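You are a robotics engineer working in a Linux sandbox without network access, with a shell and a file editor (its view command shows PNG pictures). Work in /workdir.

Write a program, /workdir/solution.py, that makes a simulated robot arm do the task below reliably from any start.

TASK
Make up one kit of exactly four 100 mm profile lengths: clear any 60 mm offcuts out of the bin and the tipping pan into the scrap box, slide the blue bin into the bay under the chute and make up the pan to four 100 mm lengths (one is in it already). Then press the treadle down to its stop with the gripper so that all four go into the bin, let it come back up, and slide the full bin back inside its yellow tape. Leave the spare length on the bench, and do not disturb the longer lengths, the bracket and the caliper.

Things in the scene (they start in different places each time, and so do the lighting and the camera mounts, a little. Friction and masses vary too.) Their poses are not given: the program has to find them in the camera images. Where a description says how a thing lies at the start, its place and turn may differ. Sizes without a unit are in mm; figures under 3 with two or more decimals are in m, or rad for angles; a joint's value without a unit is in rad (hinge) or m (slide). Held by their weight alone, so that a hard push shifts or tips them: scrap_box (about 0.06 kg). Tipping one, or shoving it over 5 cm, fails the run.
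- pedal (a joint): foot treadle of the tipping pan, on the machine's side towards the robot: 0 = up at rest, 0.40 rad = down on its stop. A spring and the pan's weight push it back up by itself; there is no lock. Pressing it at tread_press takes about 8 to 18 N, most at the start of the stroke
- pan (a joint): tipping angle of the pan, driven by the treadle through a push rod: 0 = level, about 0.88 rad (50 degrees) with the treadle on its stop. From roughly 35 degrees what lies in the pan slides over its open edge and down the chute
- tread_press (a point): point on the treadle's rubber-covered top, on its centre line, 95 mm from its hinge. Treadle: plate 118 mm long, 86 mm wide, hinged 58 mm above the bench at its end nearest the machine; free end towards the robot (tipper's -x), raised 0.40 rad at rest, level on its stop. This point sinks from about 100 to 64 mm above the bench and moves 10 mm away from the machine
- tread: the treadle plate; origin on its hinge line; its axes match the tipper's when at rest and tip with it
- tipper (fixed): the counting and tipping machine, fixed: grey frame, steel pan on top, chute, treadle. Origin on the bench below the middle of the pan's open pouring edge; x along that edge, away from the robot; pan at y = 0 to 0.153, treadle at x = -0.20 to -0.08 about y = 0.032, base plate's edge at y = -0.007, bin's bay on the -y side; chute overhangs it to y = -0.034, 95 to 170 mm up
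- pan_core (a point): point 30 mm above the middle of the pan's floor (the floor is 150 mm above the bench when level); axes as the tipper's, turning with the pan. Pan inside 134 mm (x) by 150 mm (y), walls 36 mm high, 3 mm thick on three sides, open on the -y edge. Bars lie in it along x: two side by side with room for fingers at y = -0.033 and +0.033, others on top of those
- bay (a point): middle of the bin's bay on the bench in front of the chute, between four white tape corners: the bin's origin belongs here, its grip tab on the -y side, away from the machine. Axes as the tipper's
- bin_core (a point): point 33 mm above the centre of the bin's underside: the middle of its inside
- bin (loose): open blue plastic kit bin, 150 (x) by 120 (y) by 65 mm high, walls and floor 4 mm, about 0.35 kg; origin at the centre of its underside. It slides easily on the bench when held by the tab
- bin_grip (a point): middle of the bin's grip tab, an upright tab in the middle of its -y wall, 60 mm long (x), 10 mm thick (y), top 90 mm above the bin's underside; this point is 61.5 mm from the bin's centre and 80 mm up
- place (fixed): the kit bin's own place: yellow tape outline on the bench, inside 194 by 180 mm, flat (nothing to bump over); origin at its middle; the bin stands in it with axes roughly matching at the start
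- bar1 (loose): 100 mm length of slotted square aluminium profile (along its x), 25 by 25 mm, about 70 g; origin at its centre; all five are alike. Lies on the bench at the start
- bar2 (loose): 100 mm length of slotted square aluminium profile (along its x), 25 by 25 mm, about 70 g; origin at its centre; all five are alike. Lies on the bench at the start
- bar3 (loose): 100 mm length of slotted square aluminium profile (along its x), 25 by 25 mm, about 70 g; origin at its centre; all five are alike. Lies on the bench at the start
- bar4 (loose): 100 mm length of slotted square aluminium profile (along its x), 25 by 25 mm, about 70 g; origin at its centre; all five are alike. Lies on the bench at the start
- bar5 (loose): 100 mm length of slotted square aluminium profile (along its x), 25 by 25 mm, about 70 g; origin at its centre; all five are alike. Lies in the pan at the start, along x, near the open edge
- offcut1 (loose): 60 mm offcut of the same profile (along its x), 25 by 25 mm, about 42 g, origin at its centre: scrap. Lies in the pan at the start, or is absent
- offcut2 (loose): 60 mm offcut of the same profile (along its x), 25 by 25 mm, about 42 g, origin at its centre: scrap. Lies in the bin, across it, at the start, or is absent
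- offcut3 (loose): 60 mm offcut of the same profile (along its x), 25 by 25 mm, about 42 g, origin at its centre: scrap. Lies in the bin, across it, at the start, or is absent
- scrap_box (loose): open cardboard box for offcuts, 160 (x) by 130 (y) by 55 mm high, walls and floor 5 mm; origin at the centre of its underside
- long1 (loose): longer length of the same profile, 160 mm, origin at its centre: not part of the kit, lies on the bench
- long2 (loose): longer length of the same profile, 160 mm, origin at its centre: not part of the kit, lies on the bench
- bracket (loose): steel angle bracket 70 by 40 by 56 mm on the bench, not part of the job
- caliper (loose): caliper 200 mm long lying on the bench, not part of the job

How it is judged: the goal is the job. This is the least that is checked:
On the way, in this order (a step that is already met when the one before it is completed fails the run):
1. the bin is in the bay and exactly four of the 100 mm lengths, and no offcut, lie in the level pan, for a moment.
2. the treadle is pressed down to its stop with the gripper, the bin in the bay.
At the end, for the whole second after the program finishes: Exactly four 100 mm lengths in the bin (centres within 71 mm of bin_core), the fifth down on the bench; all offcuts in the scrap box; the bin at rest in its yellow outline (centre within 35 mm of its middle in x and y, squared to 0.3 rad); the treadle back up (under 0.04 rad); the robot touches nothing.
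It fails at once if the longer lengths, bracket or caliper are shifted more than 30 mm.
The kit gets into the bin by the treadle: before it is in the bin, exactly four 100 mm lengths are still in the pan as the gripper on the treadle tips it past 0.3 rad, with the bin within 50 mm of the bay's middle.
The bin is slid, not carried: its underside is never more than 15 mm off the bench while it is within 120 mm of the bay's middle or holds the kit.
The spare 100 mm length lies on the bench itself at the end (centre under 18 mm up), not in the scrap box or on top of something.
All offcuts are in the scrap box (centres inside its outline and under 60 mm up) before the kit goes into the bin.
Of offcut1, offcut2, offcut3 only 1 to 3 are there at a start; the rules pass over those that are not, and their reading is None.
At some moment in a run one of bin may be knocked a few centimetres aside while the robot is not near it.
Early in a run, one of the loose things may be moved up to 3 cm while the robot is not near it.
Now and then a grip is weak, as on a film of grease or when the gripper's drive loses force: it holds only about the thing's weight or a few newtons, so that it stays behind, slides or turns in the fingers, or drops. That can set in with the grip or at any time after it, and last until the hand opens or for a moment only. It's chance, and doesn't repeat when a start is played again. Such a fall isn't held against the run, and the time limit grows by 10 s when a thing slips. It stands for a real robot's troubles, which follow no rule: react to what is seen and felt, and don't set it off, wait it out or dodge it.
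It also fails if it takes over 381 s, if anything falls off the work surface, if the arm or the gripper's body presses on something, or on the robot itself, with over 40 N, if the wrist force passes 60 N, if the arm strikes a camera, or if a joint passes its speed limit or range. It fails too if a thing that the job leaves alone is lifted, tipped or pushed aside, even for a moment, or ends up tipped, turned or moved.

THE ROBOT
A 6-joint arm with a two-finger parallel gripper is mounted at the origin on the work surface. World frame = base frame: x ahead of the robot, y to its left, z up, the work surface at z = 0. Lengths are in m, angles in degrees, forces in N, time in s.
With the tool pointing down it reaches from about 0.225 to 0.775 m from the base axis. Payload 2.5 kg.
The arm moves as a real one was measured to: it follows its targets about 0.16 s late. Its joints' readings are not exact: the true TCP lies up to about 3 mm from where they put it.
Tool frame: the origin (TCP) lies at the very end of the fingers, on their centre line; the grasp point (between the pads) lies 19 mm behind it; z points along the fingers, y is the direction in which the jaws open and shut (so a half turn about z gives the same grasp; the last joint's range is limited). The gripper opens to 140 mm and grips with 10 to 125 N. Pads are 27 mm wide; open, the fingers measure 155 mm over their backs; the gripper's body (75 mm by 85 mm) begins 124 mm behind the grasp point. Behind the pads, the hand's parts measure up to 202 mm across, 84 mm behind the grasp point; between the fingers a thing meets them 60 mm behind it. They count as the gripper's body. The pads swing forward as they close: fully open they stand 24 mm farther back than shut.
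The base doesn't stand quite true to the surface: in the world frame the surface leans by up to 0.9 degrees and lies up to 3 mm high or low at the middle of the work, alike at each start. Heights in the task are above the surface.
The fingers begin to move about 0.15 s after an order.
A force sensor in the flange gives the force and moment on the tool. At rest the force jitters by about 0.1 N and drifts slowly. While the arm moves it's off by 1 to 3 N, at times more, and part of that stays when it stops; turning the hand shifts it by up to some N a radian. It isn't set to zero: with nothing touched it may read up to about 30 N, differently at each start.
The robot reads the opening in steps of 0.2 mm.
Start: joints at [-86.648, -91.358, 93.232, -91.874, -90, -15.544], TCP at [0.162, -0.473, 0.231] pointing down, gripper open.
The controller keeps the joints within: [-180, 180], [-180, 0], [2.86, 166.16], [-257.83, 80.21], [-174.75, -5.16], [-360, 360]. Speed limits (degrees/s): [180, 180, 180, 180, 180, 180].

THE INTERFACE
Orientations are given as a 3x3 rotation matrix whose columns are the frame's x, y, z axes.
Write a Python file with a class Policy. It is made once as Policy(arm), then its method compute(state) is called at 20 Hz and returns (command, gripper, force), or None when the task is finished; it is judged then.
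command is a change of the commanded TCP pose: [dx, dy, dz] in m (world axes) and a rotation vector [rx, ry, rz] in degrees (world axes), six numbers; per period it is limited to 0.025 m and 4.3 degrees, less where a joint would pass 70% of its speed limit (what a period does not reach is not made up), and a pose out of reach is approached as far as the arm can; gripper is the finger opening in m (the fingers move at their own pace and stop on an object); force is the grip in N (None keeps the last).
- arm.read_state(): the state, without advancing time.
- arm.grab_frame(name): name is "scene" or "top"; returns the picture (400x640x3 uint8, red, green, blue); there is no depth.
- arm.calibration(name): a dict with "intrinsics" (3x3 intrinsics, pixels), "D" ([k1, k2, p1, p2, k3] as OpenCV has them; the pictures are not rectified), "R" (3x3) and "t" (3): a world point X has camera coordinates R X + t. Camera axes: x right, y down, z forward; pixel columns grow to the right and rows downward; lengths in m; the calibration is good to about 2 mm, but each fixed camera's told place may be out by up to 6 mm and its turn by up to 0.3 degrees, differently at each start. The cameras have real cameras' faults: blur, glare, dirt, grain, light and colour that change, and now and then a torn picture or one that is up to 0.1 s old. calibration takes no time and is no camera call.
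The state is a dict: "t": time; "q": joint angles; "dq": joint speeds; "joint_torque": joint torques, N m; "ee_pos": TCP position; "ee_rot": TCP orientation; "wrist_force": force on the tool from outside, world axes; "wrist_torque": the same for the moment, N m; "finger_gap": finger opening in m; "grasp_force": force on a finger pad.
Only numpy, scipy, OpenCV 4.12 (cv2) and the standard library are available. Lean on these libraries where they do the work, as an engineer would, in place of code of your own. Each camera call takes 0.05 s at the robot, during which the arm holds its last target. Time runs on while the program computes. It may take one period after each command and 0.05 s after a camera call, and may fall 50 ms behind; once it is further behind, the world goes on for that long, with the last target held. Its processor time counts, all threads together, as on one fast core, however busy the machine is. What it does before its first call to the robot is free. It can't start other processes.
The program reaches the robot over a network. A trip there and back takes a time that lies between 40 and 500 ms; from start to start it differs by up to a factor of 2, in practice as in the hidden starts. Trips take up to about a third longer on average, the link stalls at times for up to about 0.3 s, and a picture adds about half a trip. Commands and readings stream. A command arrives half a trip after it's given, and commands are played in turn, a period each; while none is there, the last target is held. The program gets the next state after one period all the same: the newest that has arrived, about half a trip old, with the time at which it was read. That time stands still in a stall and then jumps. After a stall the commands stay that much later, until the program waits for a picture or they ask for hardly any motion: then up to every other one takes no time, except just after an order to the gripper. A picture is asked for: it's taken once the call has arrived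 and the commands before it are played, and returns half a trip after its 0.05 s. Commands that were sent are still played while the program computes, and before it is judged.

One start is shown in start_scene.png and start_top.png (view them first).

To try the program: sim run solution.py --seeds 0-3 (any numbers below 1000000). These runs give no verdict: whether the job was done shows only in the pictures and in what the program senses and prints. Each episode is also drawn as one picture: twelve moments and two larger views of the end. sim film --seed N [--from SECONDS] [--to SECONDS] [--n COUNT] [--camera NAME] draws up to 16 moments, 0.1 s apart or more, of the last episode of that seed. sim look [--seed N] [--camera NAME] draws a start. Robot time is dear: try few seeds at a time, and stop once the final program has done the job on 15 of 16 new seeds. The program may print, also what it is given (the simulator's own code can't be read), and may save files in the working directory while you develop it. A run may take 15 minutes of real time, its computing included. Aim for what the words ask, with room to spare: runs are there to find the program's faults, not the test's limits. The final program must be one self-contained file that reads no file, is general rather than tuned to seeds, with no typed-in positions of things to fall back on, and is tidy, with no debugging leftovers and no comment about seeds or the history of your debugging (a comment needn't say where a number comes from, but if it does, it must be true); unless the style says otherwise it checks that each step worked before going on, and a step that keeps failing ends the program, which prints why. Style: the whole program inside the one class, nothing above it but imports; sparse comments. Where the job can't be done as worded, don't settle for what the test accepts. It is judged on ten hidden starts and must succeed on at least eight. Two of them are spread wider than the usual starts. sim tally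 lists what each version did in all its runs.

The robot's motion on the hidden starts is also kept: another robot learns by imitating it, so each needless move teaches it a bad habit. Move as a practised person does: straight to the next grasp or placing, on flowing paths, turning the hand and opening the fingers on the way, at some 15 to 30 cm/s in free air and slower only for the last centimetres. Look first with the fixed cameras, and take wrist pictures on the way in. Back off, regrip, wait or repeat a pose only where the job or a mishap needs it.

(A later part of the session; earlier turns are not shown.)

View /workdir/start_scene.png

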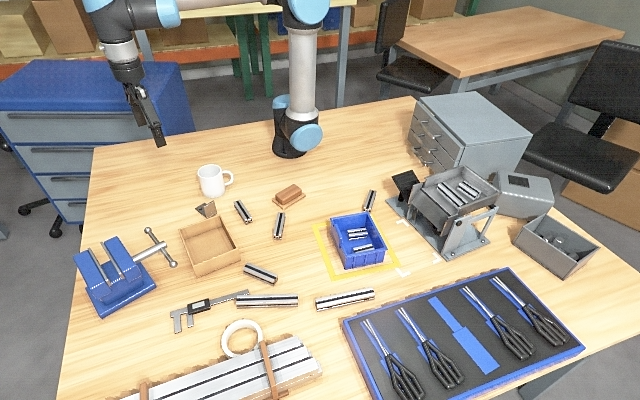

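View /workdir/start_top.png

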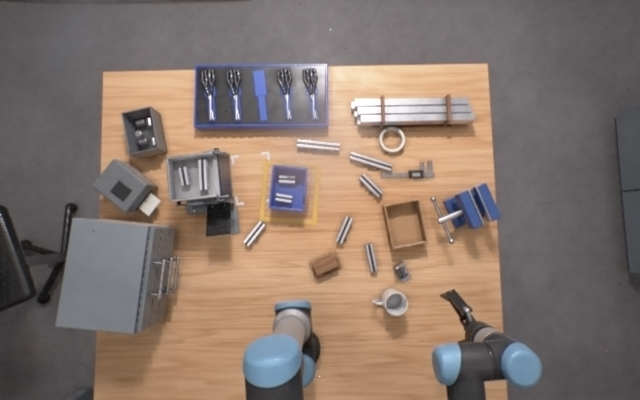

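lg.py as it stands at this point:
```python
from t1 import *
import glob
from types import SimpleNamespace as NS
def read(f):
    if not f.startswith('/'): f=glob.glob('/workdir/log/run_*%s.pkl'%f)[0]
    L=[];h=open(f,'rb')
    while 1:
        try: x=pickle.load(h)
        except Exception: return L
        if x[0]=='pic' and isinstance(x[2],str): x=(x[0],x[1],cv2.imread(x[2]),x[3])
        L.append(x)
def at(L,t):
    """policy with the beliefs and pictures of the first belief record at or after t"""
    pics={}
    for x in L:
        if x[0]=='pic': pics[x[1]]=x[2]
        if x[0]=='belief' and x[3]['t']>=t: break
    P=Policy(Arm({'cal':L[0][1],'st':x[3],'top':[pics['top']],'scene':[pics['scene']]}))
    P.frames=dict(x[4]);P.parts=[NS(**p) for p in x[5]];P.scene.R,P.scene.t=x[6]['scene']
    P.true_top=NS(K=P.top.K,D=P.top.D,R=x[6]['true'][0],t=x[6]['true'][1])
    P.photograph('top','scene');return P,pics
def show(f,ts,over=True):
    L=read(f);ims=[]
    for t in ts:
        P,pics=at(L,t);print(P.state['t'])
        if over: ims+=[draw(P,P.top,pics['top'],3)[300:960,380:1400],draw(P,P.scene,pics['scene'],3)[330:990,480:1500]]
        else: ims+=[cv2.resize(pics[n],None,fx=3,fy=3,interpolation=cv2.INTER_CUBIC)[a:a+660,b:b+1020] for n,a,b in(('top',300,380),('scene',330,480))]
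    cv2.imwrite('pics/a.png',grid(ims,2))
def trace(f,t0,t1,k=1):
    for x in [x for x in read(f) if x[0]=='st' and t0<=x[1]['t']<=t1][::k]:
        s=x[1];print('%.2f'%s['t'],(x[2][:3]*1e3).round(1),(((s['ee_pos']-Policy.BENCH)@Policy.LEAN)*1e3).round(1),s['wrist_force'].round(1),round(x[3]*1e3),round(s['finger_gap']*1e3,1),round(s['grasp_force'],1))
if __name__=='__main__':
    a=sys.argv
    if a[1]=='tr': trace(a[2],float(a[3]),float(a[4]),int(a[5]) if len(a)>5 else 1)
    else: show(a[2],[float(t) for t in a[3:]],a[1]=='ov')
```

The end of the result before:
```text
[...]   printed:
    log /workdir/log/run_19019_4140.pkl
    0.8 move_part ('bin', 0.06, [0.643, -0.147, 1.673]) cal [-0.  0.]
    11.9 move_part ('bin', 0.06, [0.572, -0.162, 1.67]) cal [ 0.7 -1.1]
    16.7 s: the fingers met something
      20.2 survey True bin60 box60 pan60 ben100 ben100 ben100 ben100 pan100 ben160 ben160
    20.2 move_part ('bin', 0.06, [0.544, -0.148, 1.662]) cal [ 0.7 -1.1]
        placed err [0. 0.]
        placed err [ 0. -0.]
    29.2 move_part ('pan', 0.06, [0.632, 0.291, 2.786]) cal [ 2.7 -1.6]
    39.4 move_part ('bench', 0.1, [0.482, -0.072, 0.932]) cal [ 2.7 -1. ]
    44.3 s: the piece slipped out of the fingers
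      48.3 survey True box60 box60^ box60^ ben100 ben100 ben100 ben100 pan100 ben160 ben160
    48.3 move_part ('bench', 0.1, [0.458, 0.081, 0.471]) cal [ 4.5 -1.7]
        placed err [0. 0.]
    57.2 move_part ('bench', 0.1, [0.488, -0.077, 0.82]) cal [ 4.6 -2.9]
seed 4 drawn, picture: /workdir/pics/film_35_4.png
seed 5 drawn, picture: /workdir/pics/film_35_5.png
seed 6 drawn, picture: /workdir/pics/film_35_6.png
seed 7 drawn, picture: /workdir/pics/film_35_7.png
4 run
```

```bash
cd /workdir; sed -i "s/s\['wrist_force'\].round(1),round(x\[3\]/s['wrist_force'].round(1),s['wrist_torque'].round(2),np.round(x[2][3:],2),np.round(s['ee_rot'][:,2][:2],2),round(x[3]/" lg.py; python3 lg.py tr 19018_5274 15.8 17; python3 lg.py tr 19017_8757 15.8 17;  python3 lg.py tr 19019_4140 15.8 17.3; python3 lg.py tr 19019_4140 43 44.6 2; python3 lg.py tr 19019_4140 59 61; python3 lg.py ov 19019_4140 20 48 57
```

View /workdir/pics/a.png

```text
20.2167
48.3333
57.2333
Traceback (most recent call last):
  File "/workdir/lg.py", line 34, in <module>
    if a[1]=='tr': trace(a[2],float(a[3]),float(a[4]),int(a[5]) if len(a)>5 else 1)
                   ~~~~~^^^^^^^^^^^^^^^^^^^^^^^^^^^^^^^^^^^^^^^^^^^^^^^^^^^^^^^^^^^
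  File "/workdir/lg.py", line 31, in trace
    s=x[1];print('%.2f'%s['t'],(x[2][:3]*1e3).round(1),(((s['ee_pos']-Policy.BENCH)@Policy.LEAN)*1e3).round(1),s['wrist_force'].round(1),s['wrist_torque'].round(2),np.round(x[2][3:],2),np.round(s['ee_rot'][:,2][:2],2),round(x[3]*1e3),round(s['finger_gap']*1e3,1),round(s['grasp_force'],1))
                                                         ~~~~~~~~~~~~~~~~~~~~~~~~~~^~~~~~~~~~~~
ValueError: matmul: Input operand 1 does not have enough dimensions (has 0, gufunc core with signature (n?,k),(k,m?)->(n?,m?) requires 1)
Traceback (most recent call last):
  File "/workdir/lg.py", line 34, in <module>
    if a[1]=='tr': trace(a[2],float(a[3]),float(a[4]),int(a[5]) if len(a)>5 else 1)
                   ~~~~~^^^^^^^^^^^^^^^^^^^^^^^^^^^^^^^^^^^^^^^^^^^^^^^^^^^^^^^^^^^
  File "/workdir/lg.py", line 31, in trace
    s=x[1];print('%.2f'%s['t'],(x[2][:3]*1e3).round(1),(((s['ee_pos']-Policy.BENCH)@Policy.LEAN)*1e3).round(1),s['wrist_force'].round(1),s['wrist_torque'].round(2),np.round(x[2][3:],2),np.round(s['ee_rot'][:,2][:2],2),round(x[3]*1e3),round(s['finger_gap']*1e3,1),round(s['grasp_force'],1))
                                                         ~~~~~~~~~~~~~~~~~~~~~~~~~~^~~~~~~~~~~~
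ValueError: matmul: Input operand 1 does not have enough dimensions (has 0, gufunc core with signature (n?,k),(k,m?)->(n?,m?) requires 1)
Traceback (most recent call last):
  File "/workdir/lg.py", line 34, in <module>
    if a[1]=='tr': trace(a[2],float(a[3]),float(a[4]),int(a[5]) if len(a)>5 else 1)
                   ~~~~~^^^^^^^^^^^^^^^^^^^^^^^^^^^^^^^^^^^^^^^^^^^^^^^^^^^^^^^^^^^
  File "/workdir/lg.py", line 31, in trace
    s=x[1];print('%.2f'%s['t'],(x[2][:3]*1e3).round(1),(((s['ee_pos']-Policy.BENCH)@Policy.LEAN)*1e3).round(1),s['wrist_force'].round(1),s['wrist_torque'].round(2),np.round(x[2][3:],2),np.round(s['ee_rot'][:,2][:2],2),round(x[3]*1e3),round(s['finger_gap']*1e3,1),round(s['grasp_force'],1))
                                                         ~~~~~~~~~~~~~~~~~~~~~~~~~~^~~~~~~~~~~~
ValueError: matmul: Input operand 1 does not have enough dimensions (has 0, gufunc core with signature (n?,k),(k,m?)->(n?,m?) requires 1)
Traceback (most recent call last):
  File "/workdir/lg.py", line 34, in <module>
    if a[1]=='tr': trace(a[2],float(a[3]),float(a[4]),int(a[5]) if len(a)>5 else 1)
                   ~~~~~^^^^^^^^^^^^^^^^^^^^^^^^^^^^^^^^^^^^^^^^^^^^^^^^^^^^^^^^^^^
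  File "/workdir/lg.py", line 31, in trace
    s=x[1];print('%.2f'%s['t'],(x[2][:3]*1e3).round(1),(((s['ee_pos']-Policy.BENCH)@Policy.LEAN)*1e3).round(1),s['wrist_force'].round(1),s['wrist_torque'].round(2),np.round(x[2][3:],2),np.round(s['ee_rot'][:,2][:2],2),round(x[3]*1e3),round(s['finger_gap']*1e3,1),round(s['grasp_force'],1))
                                                         ~~~~~~~~~~~~~~~~~~~~~~~~~~^~~~~~~~~~~~
ValueError: matmul: Input operand 1 does not have enough dimensions (has 0, gufunc core with signature (n?,k),(k,m?)->(n?,m?) requires 1)
Traceback (most recent call last):
  File "/workdir/lg.py", line 34, in <module>
    if a[1]=='tr': trace(a[2],float(a[3]),float(a[4]),int(a[5]) if len(a)>5 else 1)
                   ~~~~~^^^^^^^^^^^^^^^^^^^^^^^^^^^^^^^^^^^^^^^^^^^^^^^^^^^^^^^^^^^
  File "/workdir/lg.py", line 31, in trace
    s=x[1];print('%.2f'%s['t'],(x[2][:3]*1e3).round(1),(((s['ee_pos']-Policy.BENCH)@Policy.LEAN)*1e3).round(1),s['wrist_force'].round(1),s['wrist_torque'].round(2),np.round(x[2][3:],2),np.round(s['ee_rot'][:,2][:2],2),round(x[3]*1e3),round(s['finger_gap']*1e3,1),round(s['grasp_force'],1))
                                                         ~~~~~~~~~~~~~~~~~~~~~~~~~~^~~~~~~~~~~~
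ValueError: matmul: Input operand 1 does not have enough dimensions (has 0, gufunc core with signature (n?,k),(k,m?)->(n?,m?) requires 1)
```

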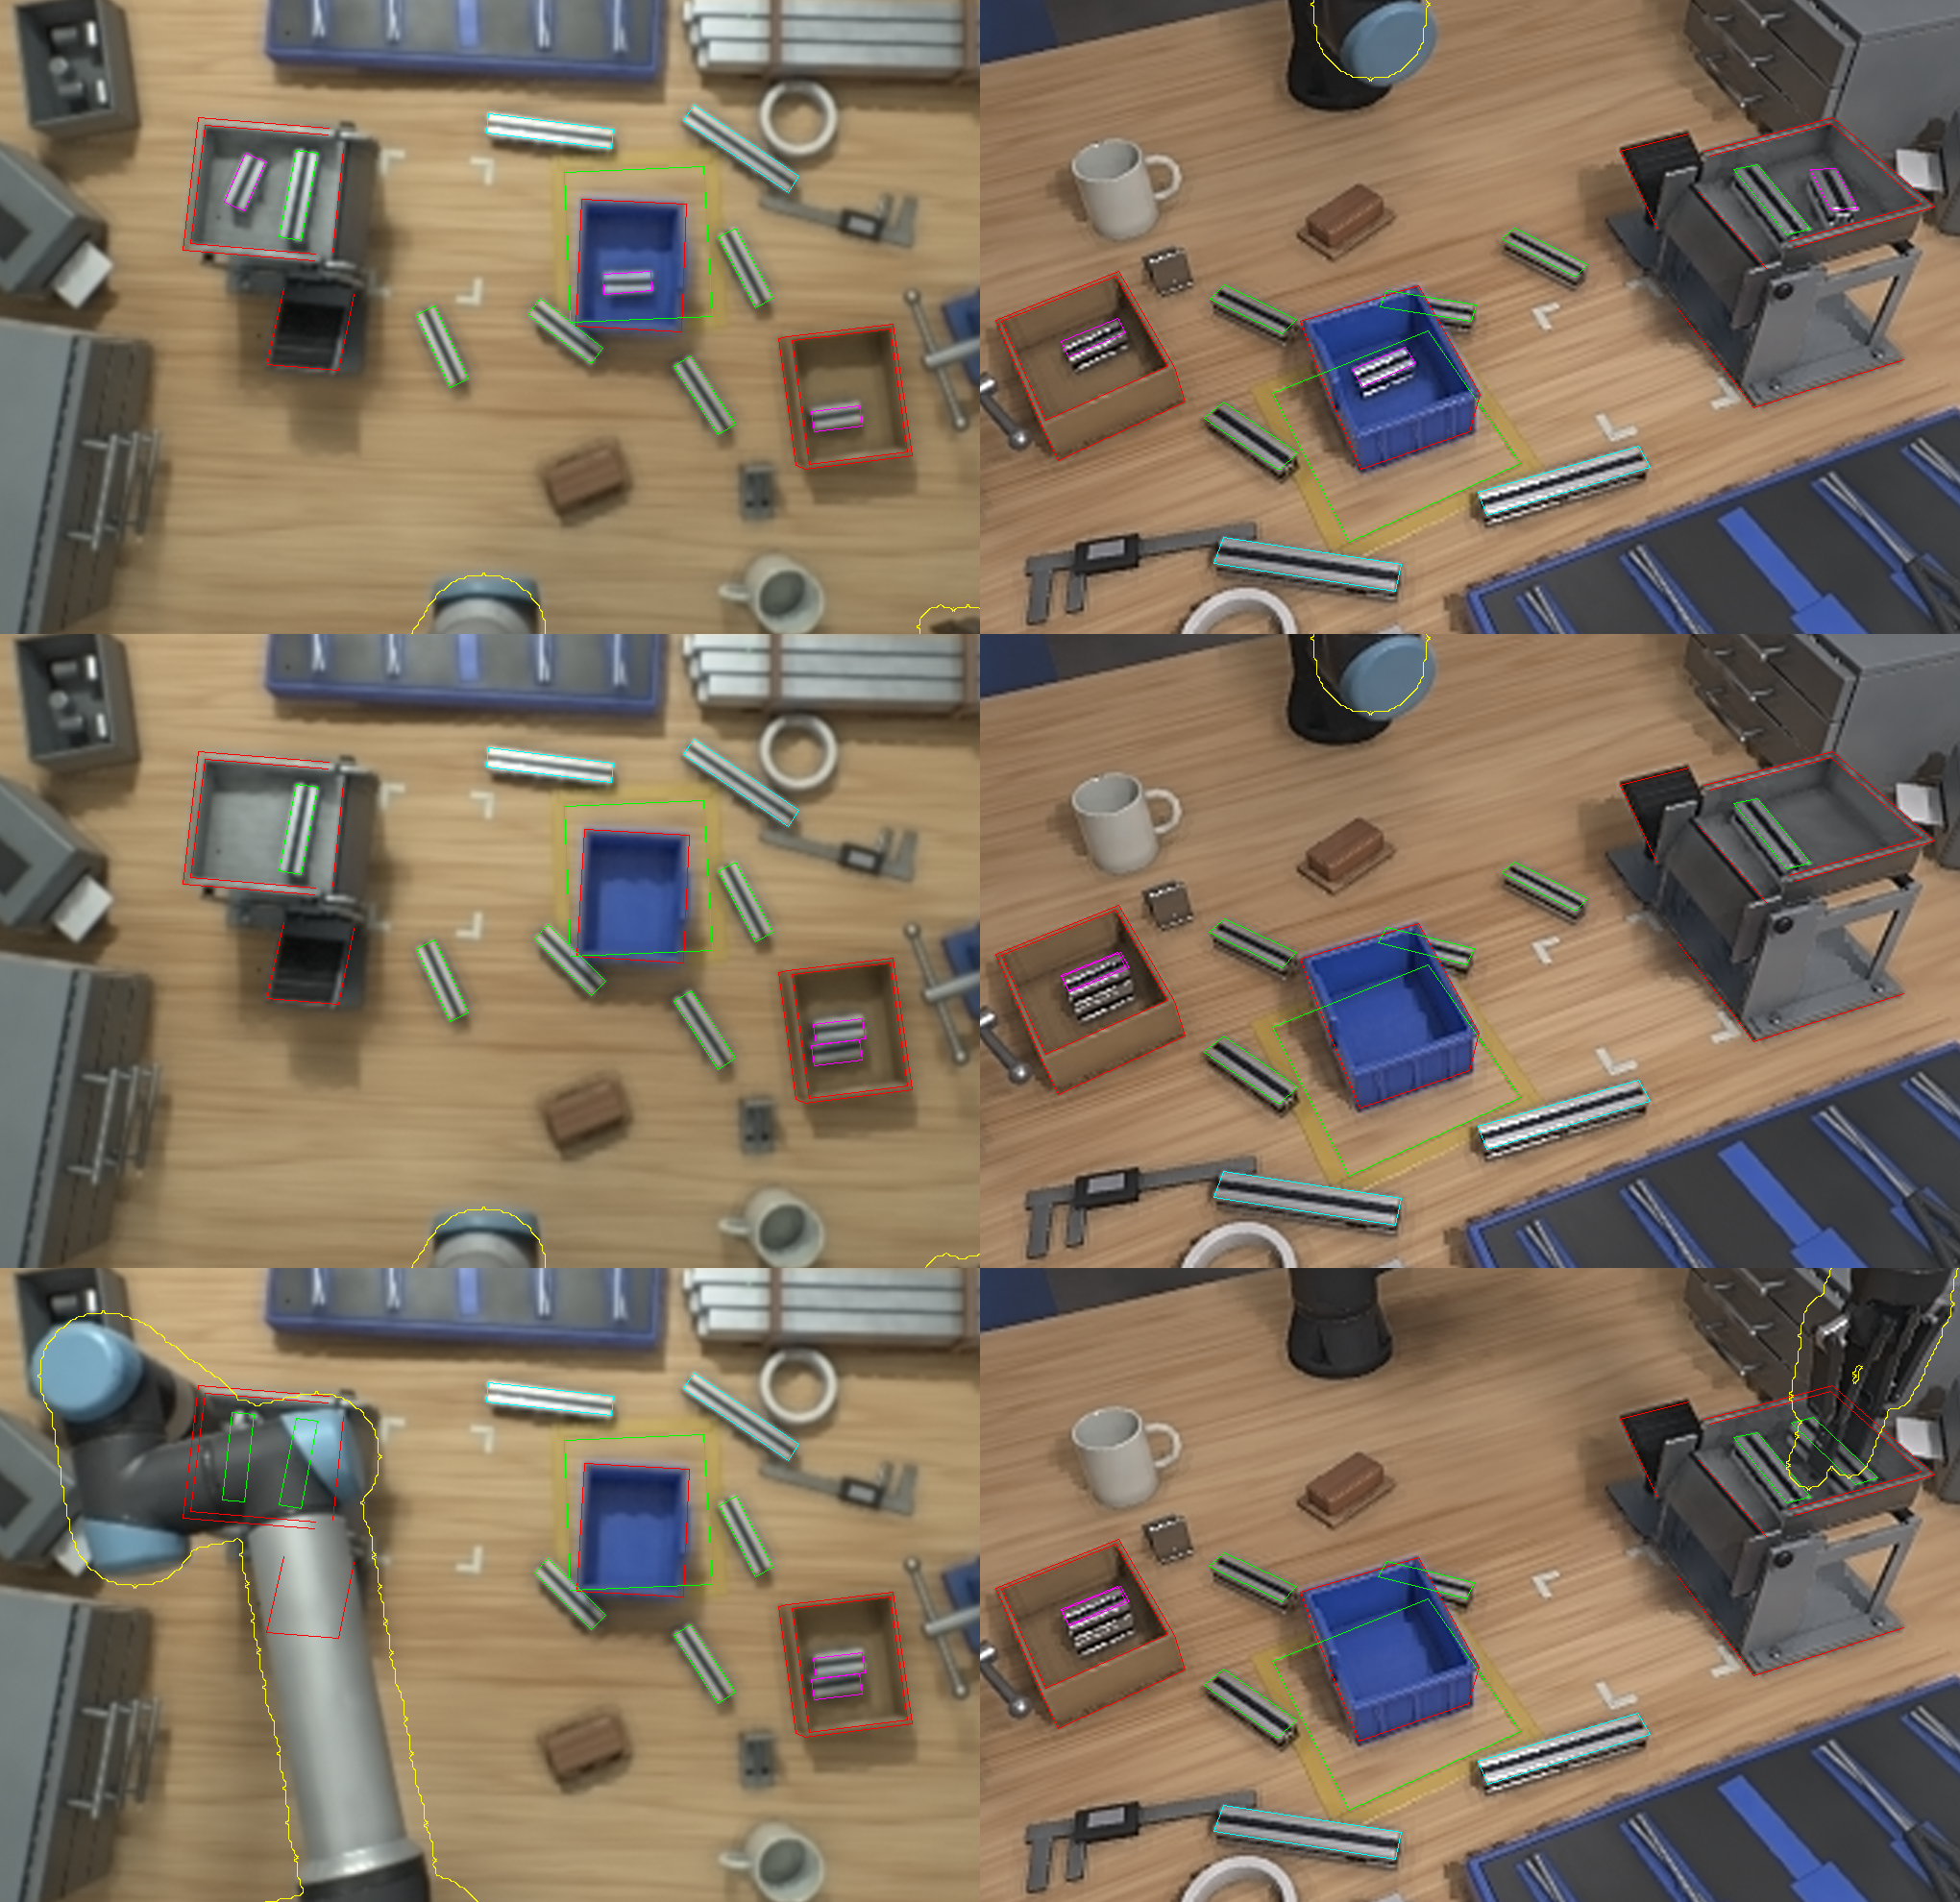

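```bash
cd /workdir; sed -i 's/Policy.LEAN/Policy.SLOPE/' lg.py; sed -i 's/P.LEAN/P.SLOPE/' cap.py; python3 lg.py tr 19018_5274 15.8 17; echo; python3 lg.py tr 19017_8757 16.1 17; echo; python3 lg.py tr 19019_4140 15.6 17.3; echo; python3 lg.py tr 19019_4140 42.6 44.6 3; echo; python3 lg.py tr 19019_4140 59.6 61
```

```text
15.83 [570.4  20.3 110.6] [570.4  20.3 115. ] [  3.8 -14.6  -2.4] [-0.95 -0.14 -0.59] [-1.65 -0.06] [-0.  0.] 39 39.0 0.0
15.88 [570.4  20.3 108.3] [570.4  20.3 115. ] [  3.7 -14.3  -2.4] [-0.93 -0.15 -0.6 ] [-1.65 -0.1 ] [-0.  0.] 39 39.0 0.0
15.93 [570.4  20.3 105.1] [570.4  20.3 115. ] [  3.5 -14.5  -2.4] [-0.94 -0.14 -0.57] [-1.65 -0.14] [-0.  0.] 39 39.0 0.0
15.98 [570.5  20.3 100.8] [570.4  20.3 115. ] [  3.3 -14.7  -2.2] [-0.96 -0.13 -0.57] [-1.65 -0.18] [-0.  0.] 39 39.0 0.0
16.02 [570.5  20.3  95.8] [570.4  20.3 114.9] [  3.2 -14.7  -2.4] [-0.94 -0.07 -0.59] [-1.65 -0.21] [-0.  0.] 39 39.0 0.0
16.07 [570.5  20.3  90.3] [570.3  20.4 114.5] [  3.2 -14.6  -2.3] [-0.94 -0.08 -0.58] [-1.65 -0.22] [-0.01  0.  ] 39 39.0 0.0
16.13 [570.3  20.3  83.2] [570.3  20.4 113.7] [  3.2 -14.9  -2.2] [-0.97 -0.07 -0.58] [-1.65 -0.22] [-0.02  0.  ] 39 39.0 0.0
16.18 [569.4  20.4  74.4] [570.3  20.4 112.5] [  3.4 -14.6  -2.5] [-0.96 -0.16 -0.57] [-1.65 -0.22] [-0.04  0.  ] 39 39.0 0.0
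16.23 [567.7  20.5  63.9] [570.4  20.4 110.8] [  3.2 -13.8  -2.9] [-0.99 -0.17 -0.54] [-1.65 -0.22] [-0.06  0.01] 39 39.0 0.0
16.27 [565.4  20.7  51.9] [570.5  20.3 109.3] [  3.9 -14.5  -1.5] [-0.97 -0.27 -0.5 ] [-1.65 -0.22] [-0.08  0.01] 39 39.0 0.0
16.33 [563.   20.9  40.8] [570.8  20.2 105.4] [  4.6 -14.9  -1.6] [-1.09 -0.51 -0.52] [-1.65 -0.22] [-0.13  0.01] 39 39.0 0.0
16.38 [561.1  21.   31.8] [570.9  20.2 102.2] [  5.2 -14.   -2. ] [-1.05 -0.58 -0.46] [-1.65 -0.21] [-0.15  0.01] 39 39.0 0.0
16.43 [559.8  21.1  25.1] [571.   20.1  96.7] [  6.5 -14.9  -2.8] [-1.06 -0.7  -0.44] [-1.65 -0.19] [-0.18  0.02] 39 39.0 0.0
16.48 [558.9  21.2  20.3] [570.9  20.1  91. ] [  6.3 -14.7  -1.6] [-1.1  -0.73 -0.44] [-1.65 -0.16] [-0.2   0.02] 31 39.0 0.0
16.53 [558.5  21.2  17.4] [570.5  20.2  84. ] [  5.4 -13.9  -2.4] [-1.04 -0.73 -0.42] [-1.65 -0.13] [-0.2   0.02] 31 39.0 0.0
16.57 [558.4  21.2  16.3] [569.9  20.2  78.6] [  6.  -13.5  -3. ] [-1.04 -0.73 -0.41] [-1.65 -0.1 ] [-0.21  0.02] 31 39.0 0.0
16.63 [558.4  21.2  15.7] [568.1  20.3  66. ] [  4.4 -14.7  -2. ] [-1.07 -0.72 -0.41] [-1.65 -0.08] [-0.21  0.02] 31 39.0 0.0
16.66 [558.4  21.2  15.3] [567.3  20.4  61. ] [  4.7 -14.8  -2.3] [-1.07 -0.72 -0.43] [-1.65 -0.07] [-0.21  0.02] 31 39.0 0.0
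16.73 [558.4  21.2  15. ] [564.4  20.7  45.9] [  5.7 -14.5  -3.1] [-1.07 -0.76 -0.41] [-1.65 -0.06] [-0.21  0.02] 31 39.0 0.0
16.77 [558.4  21.2  14.7] [563.   20.8  38.5] [  4.1 -14.   -3.4] [-1.1  -0.74 -0.44] [-1.65 -0.05] [-0.2   0.02] 31 39.0 0.0

16.14 [478.7   9.6  20.3] [490.5  11.8  92.9] [-6.3 15.8  3. ] [ 0.5  -0.24 -0.48] [-1.37 -0.16] [-0.19 -0.04] 31 39.0 0.0
16.19 [478.3   9.5  17.4] [490.2  11.8  86.4] [-5.5 14.7  2.6] [ 0.49 -0.24 -0.51] [-1.37 -0.13] [-0.2  -0.04] 31 39.0 0.0
16.23 [478.3   9.5  16.3] [489.7  11.7  80. ] [-5.2 15.4  3.6] [ 0.5  -0.24 -0.52] [-1.37 -0.1 ] [-0.21 -0.04] 31 39.0 0.0
16.29 [478.3   9.5  15.7] [488.3  11.3  69.3] [-6.3 14.2  1.6] [ 0.47 -0.24 -0.48] [-1.37 -0.08] [-0.21 -0.04] 31 39.0 0.0
16.34 [478.3   9.5  15.3] [486.6  11.   59.2] [-6.1 15.3  0.7] [ 0.46 -0.24 -0.47] [-1.37 -0.07] [-0.21 -0.04] 31 39.0 0.0
16.39 [478.3   9.5  15. ] [484.8  10.6  49.1] [-5.2 15.2  1.3] [ 0.48 -0.28 -0.49] [-1.37 -0.06] [-0.21 -0.04] 31 39.0 0.0
16.44 [478.3   9.5  14.7] [482.9  10.3  40.1] [-5.4 16.9  1.4] [ 0.48 -0.2  -0.48] [-1.37 -0.05] [-0.2  -0.04] 31 39.0 0.0
16.49 [478.3   9.5  14.3] [481.4  10.1  32.8] [-4.9 16.7  0.6] [ 0.49 -0.26 -0.49] [-1.37 -0.04] [-0.19 -0.04] 31 39.0 0.0

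15.61 [ 572.6 -163.1   15.3] [ 583.5 -162.2   73.7] [  4.  -11.8   0.3] [-0.24 -0.54 -0.02] [-1.47 -0.07] [-0.21 -0.02] 31 39.0 0.0
15.66 [ 572.6 -163.1   15. ] [ 582.  -162.4   64.2] [  3.2 -12.7   1.9] [-0.28 -0.58 -0.01] [-1.47 -0.06] [-0.21 -0.02] 31 39.0 0.0
15.72 [ 572.6 -163.1   14.7] [ 579.5 -162.6   50.7] [  5.9 -12.3  -0.6] [-0.26 -0.6  -0.02] [-1.47 -0.05] [-0.21 -0.02] 31 39.0 0.0
15.78 [ 572.6 -163.1   14.3] [ 577.6 -162.8   41.3] [  6.2 -11.9   0.5] [-0.24 -0.61 -0.01] [-1.47 -0.04] [-0.21 -0.02] 31 39.0 0.0
15.82 [ 572.6 -163.1   14. ] [ 576.3 -162.9   34.5] [  5.1 -11.9  -0.1] [-0.26 -0.57 -0.02] [-1.47 -0.03] [-0.2  -0.02] 31 39.0 0.0
15.84 [ 572.6 -163.1   13.7] [ 575.6 -162.9   31. ] [  4.7 -10.9   0.7] [-0.26 -0.53 -0.02] [-1.47 -0.02] [-0.19 -0.02] 31 39.0 0.0
15.92 [ 579.6 -162.4   51.9] [ 573.9 -163.3   23.7] [-5.8 -5.2 55.6] [ 2.05  6.88 -0.48] [-1.47 -0.22] [-0.16 -0.02] 31 34.0 28.5
15.97 [ 579.6 -162.4   51.9] [ 574.1 -163.5   21.6] [  3.6 -13.6   1.5] [-0.29 -0.99 -0.03] [-1.47 -0.22] [-0.13 -0.01] 31 31.3 1.5
16.02 [ 579.6 -162.4   51.9] [ 573.1 -163.2   18.5] [  1.9 -11.8   1. ] [-0.27 -0.26 -0.04] [-1.47 -0.22] [-0.11 -0.01] 31 31.1 0.0
16.05 [ 579.6 -162.4   51.9] [ 572.8 -163.2   17.2] [  2.4 -12.4   1.7] [-0.3  -0.2  -0.08] [-1.47 -0.22] [-0.1  -0.01] 31 31.1 0.0
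16.10 [ 579.6 -162.4   51.9] [ 572.6 -163.2   16.2] [  2.9 -11.4   1.7] [-0.26 -0.23 -0.05] [-1.47 -0.22] [-0.08 -0.01] 31 31.1 0.0
16.17 [ 579.6 -162.4   51.9] [ 572.6 -163.2   15.3] [  2.7 -11.    2.3] [-0.27 -0.2  -0.04] [-1.47 -0.22] [-0.07 -0.01] 31 31.1 0.0
16.18 [ 579.6 -162.4   51.9] [ 572.6 -163.2   15.2] [  3.3 -11.3   1.8] [-0.28 -0.2  -0.06] [-1.47 -0.22] [-0.06 -0.01] 31 31.1 0.0
16.22 [ 579.6 -162.4   51.9] [ 572.6 -163.2   14.8] [  3.6 -11.9   0.8] [-0.31 -0.2  -0.06] [-1.47 -0.22] [-0.05 -0.01] 31 31.1 0.0
16.31 [ 579.6 -162.4   51.9] [ 572.2 -163.    14.9] [  0.9 -12.   -0.7] [-0.3   0.17 -0.06] [-1.47 -0.22] [-0.04 -0.  ] 31 31.1 0.0
16.38 [ 579.6 -162.4   51.9] [ 573.  -163.    20.5] [  0.6 -11.5  -0.9] [-0.29  0.08 -0.06] [-1.47 -0.22] [-0.07 -0.  ] 31 31.1 0.0
16.40 [ 579.6 -162.4   51.9] [ 573.9 -163.1   24. ] [  1.6 -12.7  -0.2] [-0.29 -0.04 -0.07] [-1.47 -0.22] [-0.09 -0.01] 31 31.1 0.0
16.45 [ 579.6 -162.4   51.9] [ 576.4 -163.4   32.3] [  5.7 -12.6   2. ] [-0.29 -0.49 -0.06] [-1.47 -0.22] [-0.13 -0.01] 31 31.1 0.0
16.52 [ 579.6 -162.4   51.9] [ 578.9 -163.3   40.6] [  5.7 -11.6   2.7] [-0.27 -0.58 -0.02] [-1.47 -0.22] [-0.16 -0.02] 31 31.1 0.0
16.54 [ 579.6 -162.4   51.9] [ 579.2 -163.1   42.5] [  6.  -10.6   1.4] [-0.26 -0.55 -0.04] [-1.47 -0.22] [-0.17 -0.02] 31 31.1 0.0
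16.59 [ 579.6 -162.4   51.9] [ 579.4 -162.9   45.1] [  4.3 -12.1   1.2] [-0.25 -0.51 -0.03] [-1.47 -0.22] [-0.18 -0.02] 31 31.1 0.0
16.66 [ 579.6 -162.4   51.9] [ 579.4 -162.7   47. ] [  4.5 -11.5   1.4] [-0.27 -0.52 -0.02] [-1.47 -0.22] [-0.19 -0.02] 31 31.1 0.0
16.72 [ 579.6 -162.4   52.9] [ 579.3 -162.6   47.7] [  4.1 -11.7   0.4] [-0.25 -0.49 -0.01] [-1.47 -0.22] [-0.2  -0.02] 31 31.1 0.0
16.76 [ 579.6 -162.4   55.7] [ 579.2 -162.6   48.1] [  4.1 -11.6  -0. ] [-0.25 -0.48 -0.03] [-1.47 -0.22] [-0.2  -0.02] 31 31.1 0.0
16.81 [ 579.6 -162.4   60.3] [ 579.2 -162.6   48.3] [  4.5 -12.1   0.5] [-0.25 -0.49 -0.02] [-1.47 -0.22] [-0.2  -0.02] 31 31.1 0.0
16.87 [ 579.6 -162.4   66.6] [ 579.2 -162.6   48.4] [  4.2 -12.1   0.2] [-0.27 -0.48 -0.02] [-1.47 -0.22] [-0.2  -0.02] 31 31.1 0.0
16.91 [ 579.6 -162.4   74.6] [ 579.2 -162.6   48.5] [  4.  -12.    0.4] [-0.27 -0.48 -0.02] [-1.47 -0.22] [-0.2  -0.02] 31 31.1 0.0
16.96 [ 579.6 -162.4   84.4] [ 579.1 -162.6   48.6] [  4.  -12.1   0.3] [-0.27 -0.5  -0.03] [-1.47 -0.22] [-0.2  -0.02] 31 31.1 0.0
16.97 [ 579.5 -162.5   96. ] [ 579.1 -162.6   48.6] [  4.  -12.    0.3] [-0.27 -0.48  0.01] [-1.47 -0.22] [-0.2  -0.02] 31 31.1 0.0
17.02 [ 578.1 -163.5  107. ] [ 579.2 -162.6   48.6] [  4.  -12.2   0.4] [-0.26 -0.47 -0.02] [-1.47 -0.22] [-0.2  -0.02] 31 31.1 0.0
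17.11 [ 574.9 -165.9  116.4] [ 579.1 -162.5   48.8] [  4.1 -11.8  -0.6] [-0.26 -0.51 -0.02] [-1.47 -0.22] [-0.2  -0.02] 31 31.1 0.0
17.16 [ 570.  -169.5  124.5] [ 579.  -162.5   49.7] [  3.8 -12.6   0.5] [-0.27 -0.51 -0.03] [-1.47 -0.21] [-0.2  -0.02] 31 31.1 0.0
17.18 [ 563.1 -174.6  131.6] [ 579.  -162.5   50.2] [  3.8 -12.1   0.5] [-0.27 -0.5  -0.01] [-1.46 -0.21] [-0.2  -0.02] 31 31.1 0.0
17.23 [ 554.1 -181.4  137.6] [ 579.  -162.5   52.6] [  3.9 -11.5   0.3] [-0.27 -0.5  -0.01] [-1.46 -0.21] [-0.2  -0.02] 31 31.1 0.0

42.61 [503.3 -47.6  10. ] [502.9 -47.7   6.3] [  3.8 -13.2   1.6] [-0.32 -0.1   0.02] [-2.21  0.  ] [ 0.01 -0.01] 0 31.1 0.0
43.23 [503.3 -47.6  23.7] [502.8 -47.6   5.7] [  2.9 -12.2   1.1] [-0.19  0.06  0.03] [-2.21  0.  ] [ 0.01 -0.01] 0 24.6 7.4
43.35 [503.3 -47.6  53.1] [502.9 -47.7   5.7] [  3.2 -13.2   1. ] [-0.27 -0.02  0.02] [-2.21  0.  ] [ 0.01 -0.01] 0 24.8 4.9
43.36 [504.5 -45.   94.1] [502.9 -47.7   5.7] [  3.2 -12.8   1. ] [-0.29 -0.04  0.02] [-2.22  0.  ] [ 0.01 -0.01] 0 24.8 4.8
43.62 [511.4 -30.  131.1] [502.8 -47.6  12.2] [  2.7 -13.5  -0.4] [-0.31 -0.03  0.02] [-2.26  0.  ] [ 0.01 -0.01] 0 24.8 3.9
43.82 [523.2  -4.2 157.1] [502.8 -47.7  20.3] [  3.6 -13.4  -0.2] [-0.35 -0.07  0.03] [-2.33  0.  ] [ 0.01 -0.01] 0 24.8 4.1
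43.98 [535.1  21.8 176.3] [502.8 -47.7  40.7] [  3.  -12.9  -0.4] [-0.3  -0.04  0.03] [-2.41  0.  ] [ 0.01 -0.01] 0 0.2 0.0
44.12 [542.2  37.6 187.9] [504.2 -46.3  74.4] [  2.9 -14.7   0.5] [-0.37 -0.02  0.04] [-2.45  0.  ] [ 0.01 -0.01] 0 0.0 0.0
44.28 [544.5  42.6 191.6] [510.1 -34.2 116. ] [  3.7 -14.7   1.5] [-0.4  -0.02  0.04] [-2.47  0.  ] [ 0.01 -0.01] 0 0.0 0.0
44.41 [539.9  36.4 192. ] [518.3 -16.2 141. ] [  3.  -14.3   2.7] [-0.37 -0.02  0.05] [-2.45  0.  ] [ 0.01 -0.01] 0 0.0 0.0
44.55 [526.6  18.5 193.3] [529.2   8.  162.4] [  4.5 -13.2   1.5] [-0.26 -0.07  0.05] [-2.41  0.  ] [ 0.01 -0.01] 0 0.0 0.0

59.60 [514.6 -57.   27.8] [527.1 -19.5 132.2] [  2.8 -14.6   4.9] [-0.36 -0.03  0.06] [-2.32  0.  ] [ 0.01 -0.01] 35 34.9 0.0
59.65 [514.6 -57.   25.4] [524.3 -28.4 123.2] [  2.8 -12.4   3.6] [-0.36 -0.03  0.06] [-2.32  0.  ] [ 0.01 -0.01] 35 34.9 0.0
59.74 [514.6 -57.   23.1] [520.  -42.2 104. ] [  2.3 -15.1   2.2] [-0.41 -0.01  0.03] [-2.32  0.  ] [ 0.01 -0.01] 31 34.9 0.0
59.79 [514.6 -57.   20.9] [518.2 -47.8  92.3] [  3.2 -14.2   1.3] [-0.44 -0.02  0.05] [-2.32  0.  ] [ 0.01 -0.01] 31 34.9 0.0
59.85 [514.6 -57.   18.6] [516.7 -52.2  78.1] [  2.3 -14.    1.9] [-0.43 -0.03  0.03] [-2.32  0.  ] [ 0.01 -0.01] 31 34.9 0.0
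59.88 [514.6 -57.   16.4] [516.  -53.8  70.2] [  1.1 -13.7   2.3] [-0.42 -0.02  0.06] [-2.32  0.  ] [ 0.01 -0.01] 31 34.9 0.0
59.93 [514.6 -57.   14.1] [515.3 -55.3  59.1] [  2.2 -13.5   1.4] [-0.37 -0.04  0.05] [-2.32  0.  ] [ 0.01 -0.01] 31 34.9 0.0
60.00 [514.6 -57.   11.9] [514.8 -56.4  46.3] [  2.3 -12.2   0.4] [-0.35 -0.04  0.05] [-2.32  0.  ] [ 0.01 -0.01] 31 34.9 0.0
60.06 [514.6 -57.    9.9] [514.4 -56.7  37.4] [  3.5 -13.3  -0. ] [-0.33 -0.07  0.05] [-2.32  0.  ] [ 0.01 -0.01] 31 34.9 0.0
60.11 [514.6 -57.    9.1] [514.3 -56.9  31.6] [  2.5 -13.8   1.3] [-0.33 -0.05  0.05] [-2.32  0.  ] [ 0.01 -0.01] 31 34.9 0.0
```

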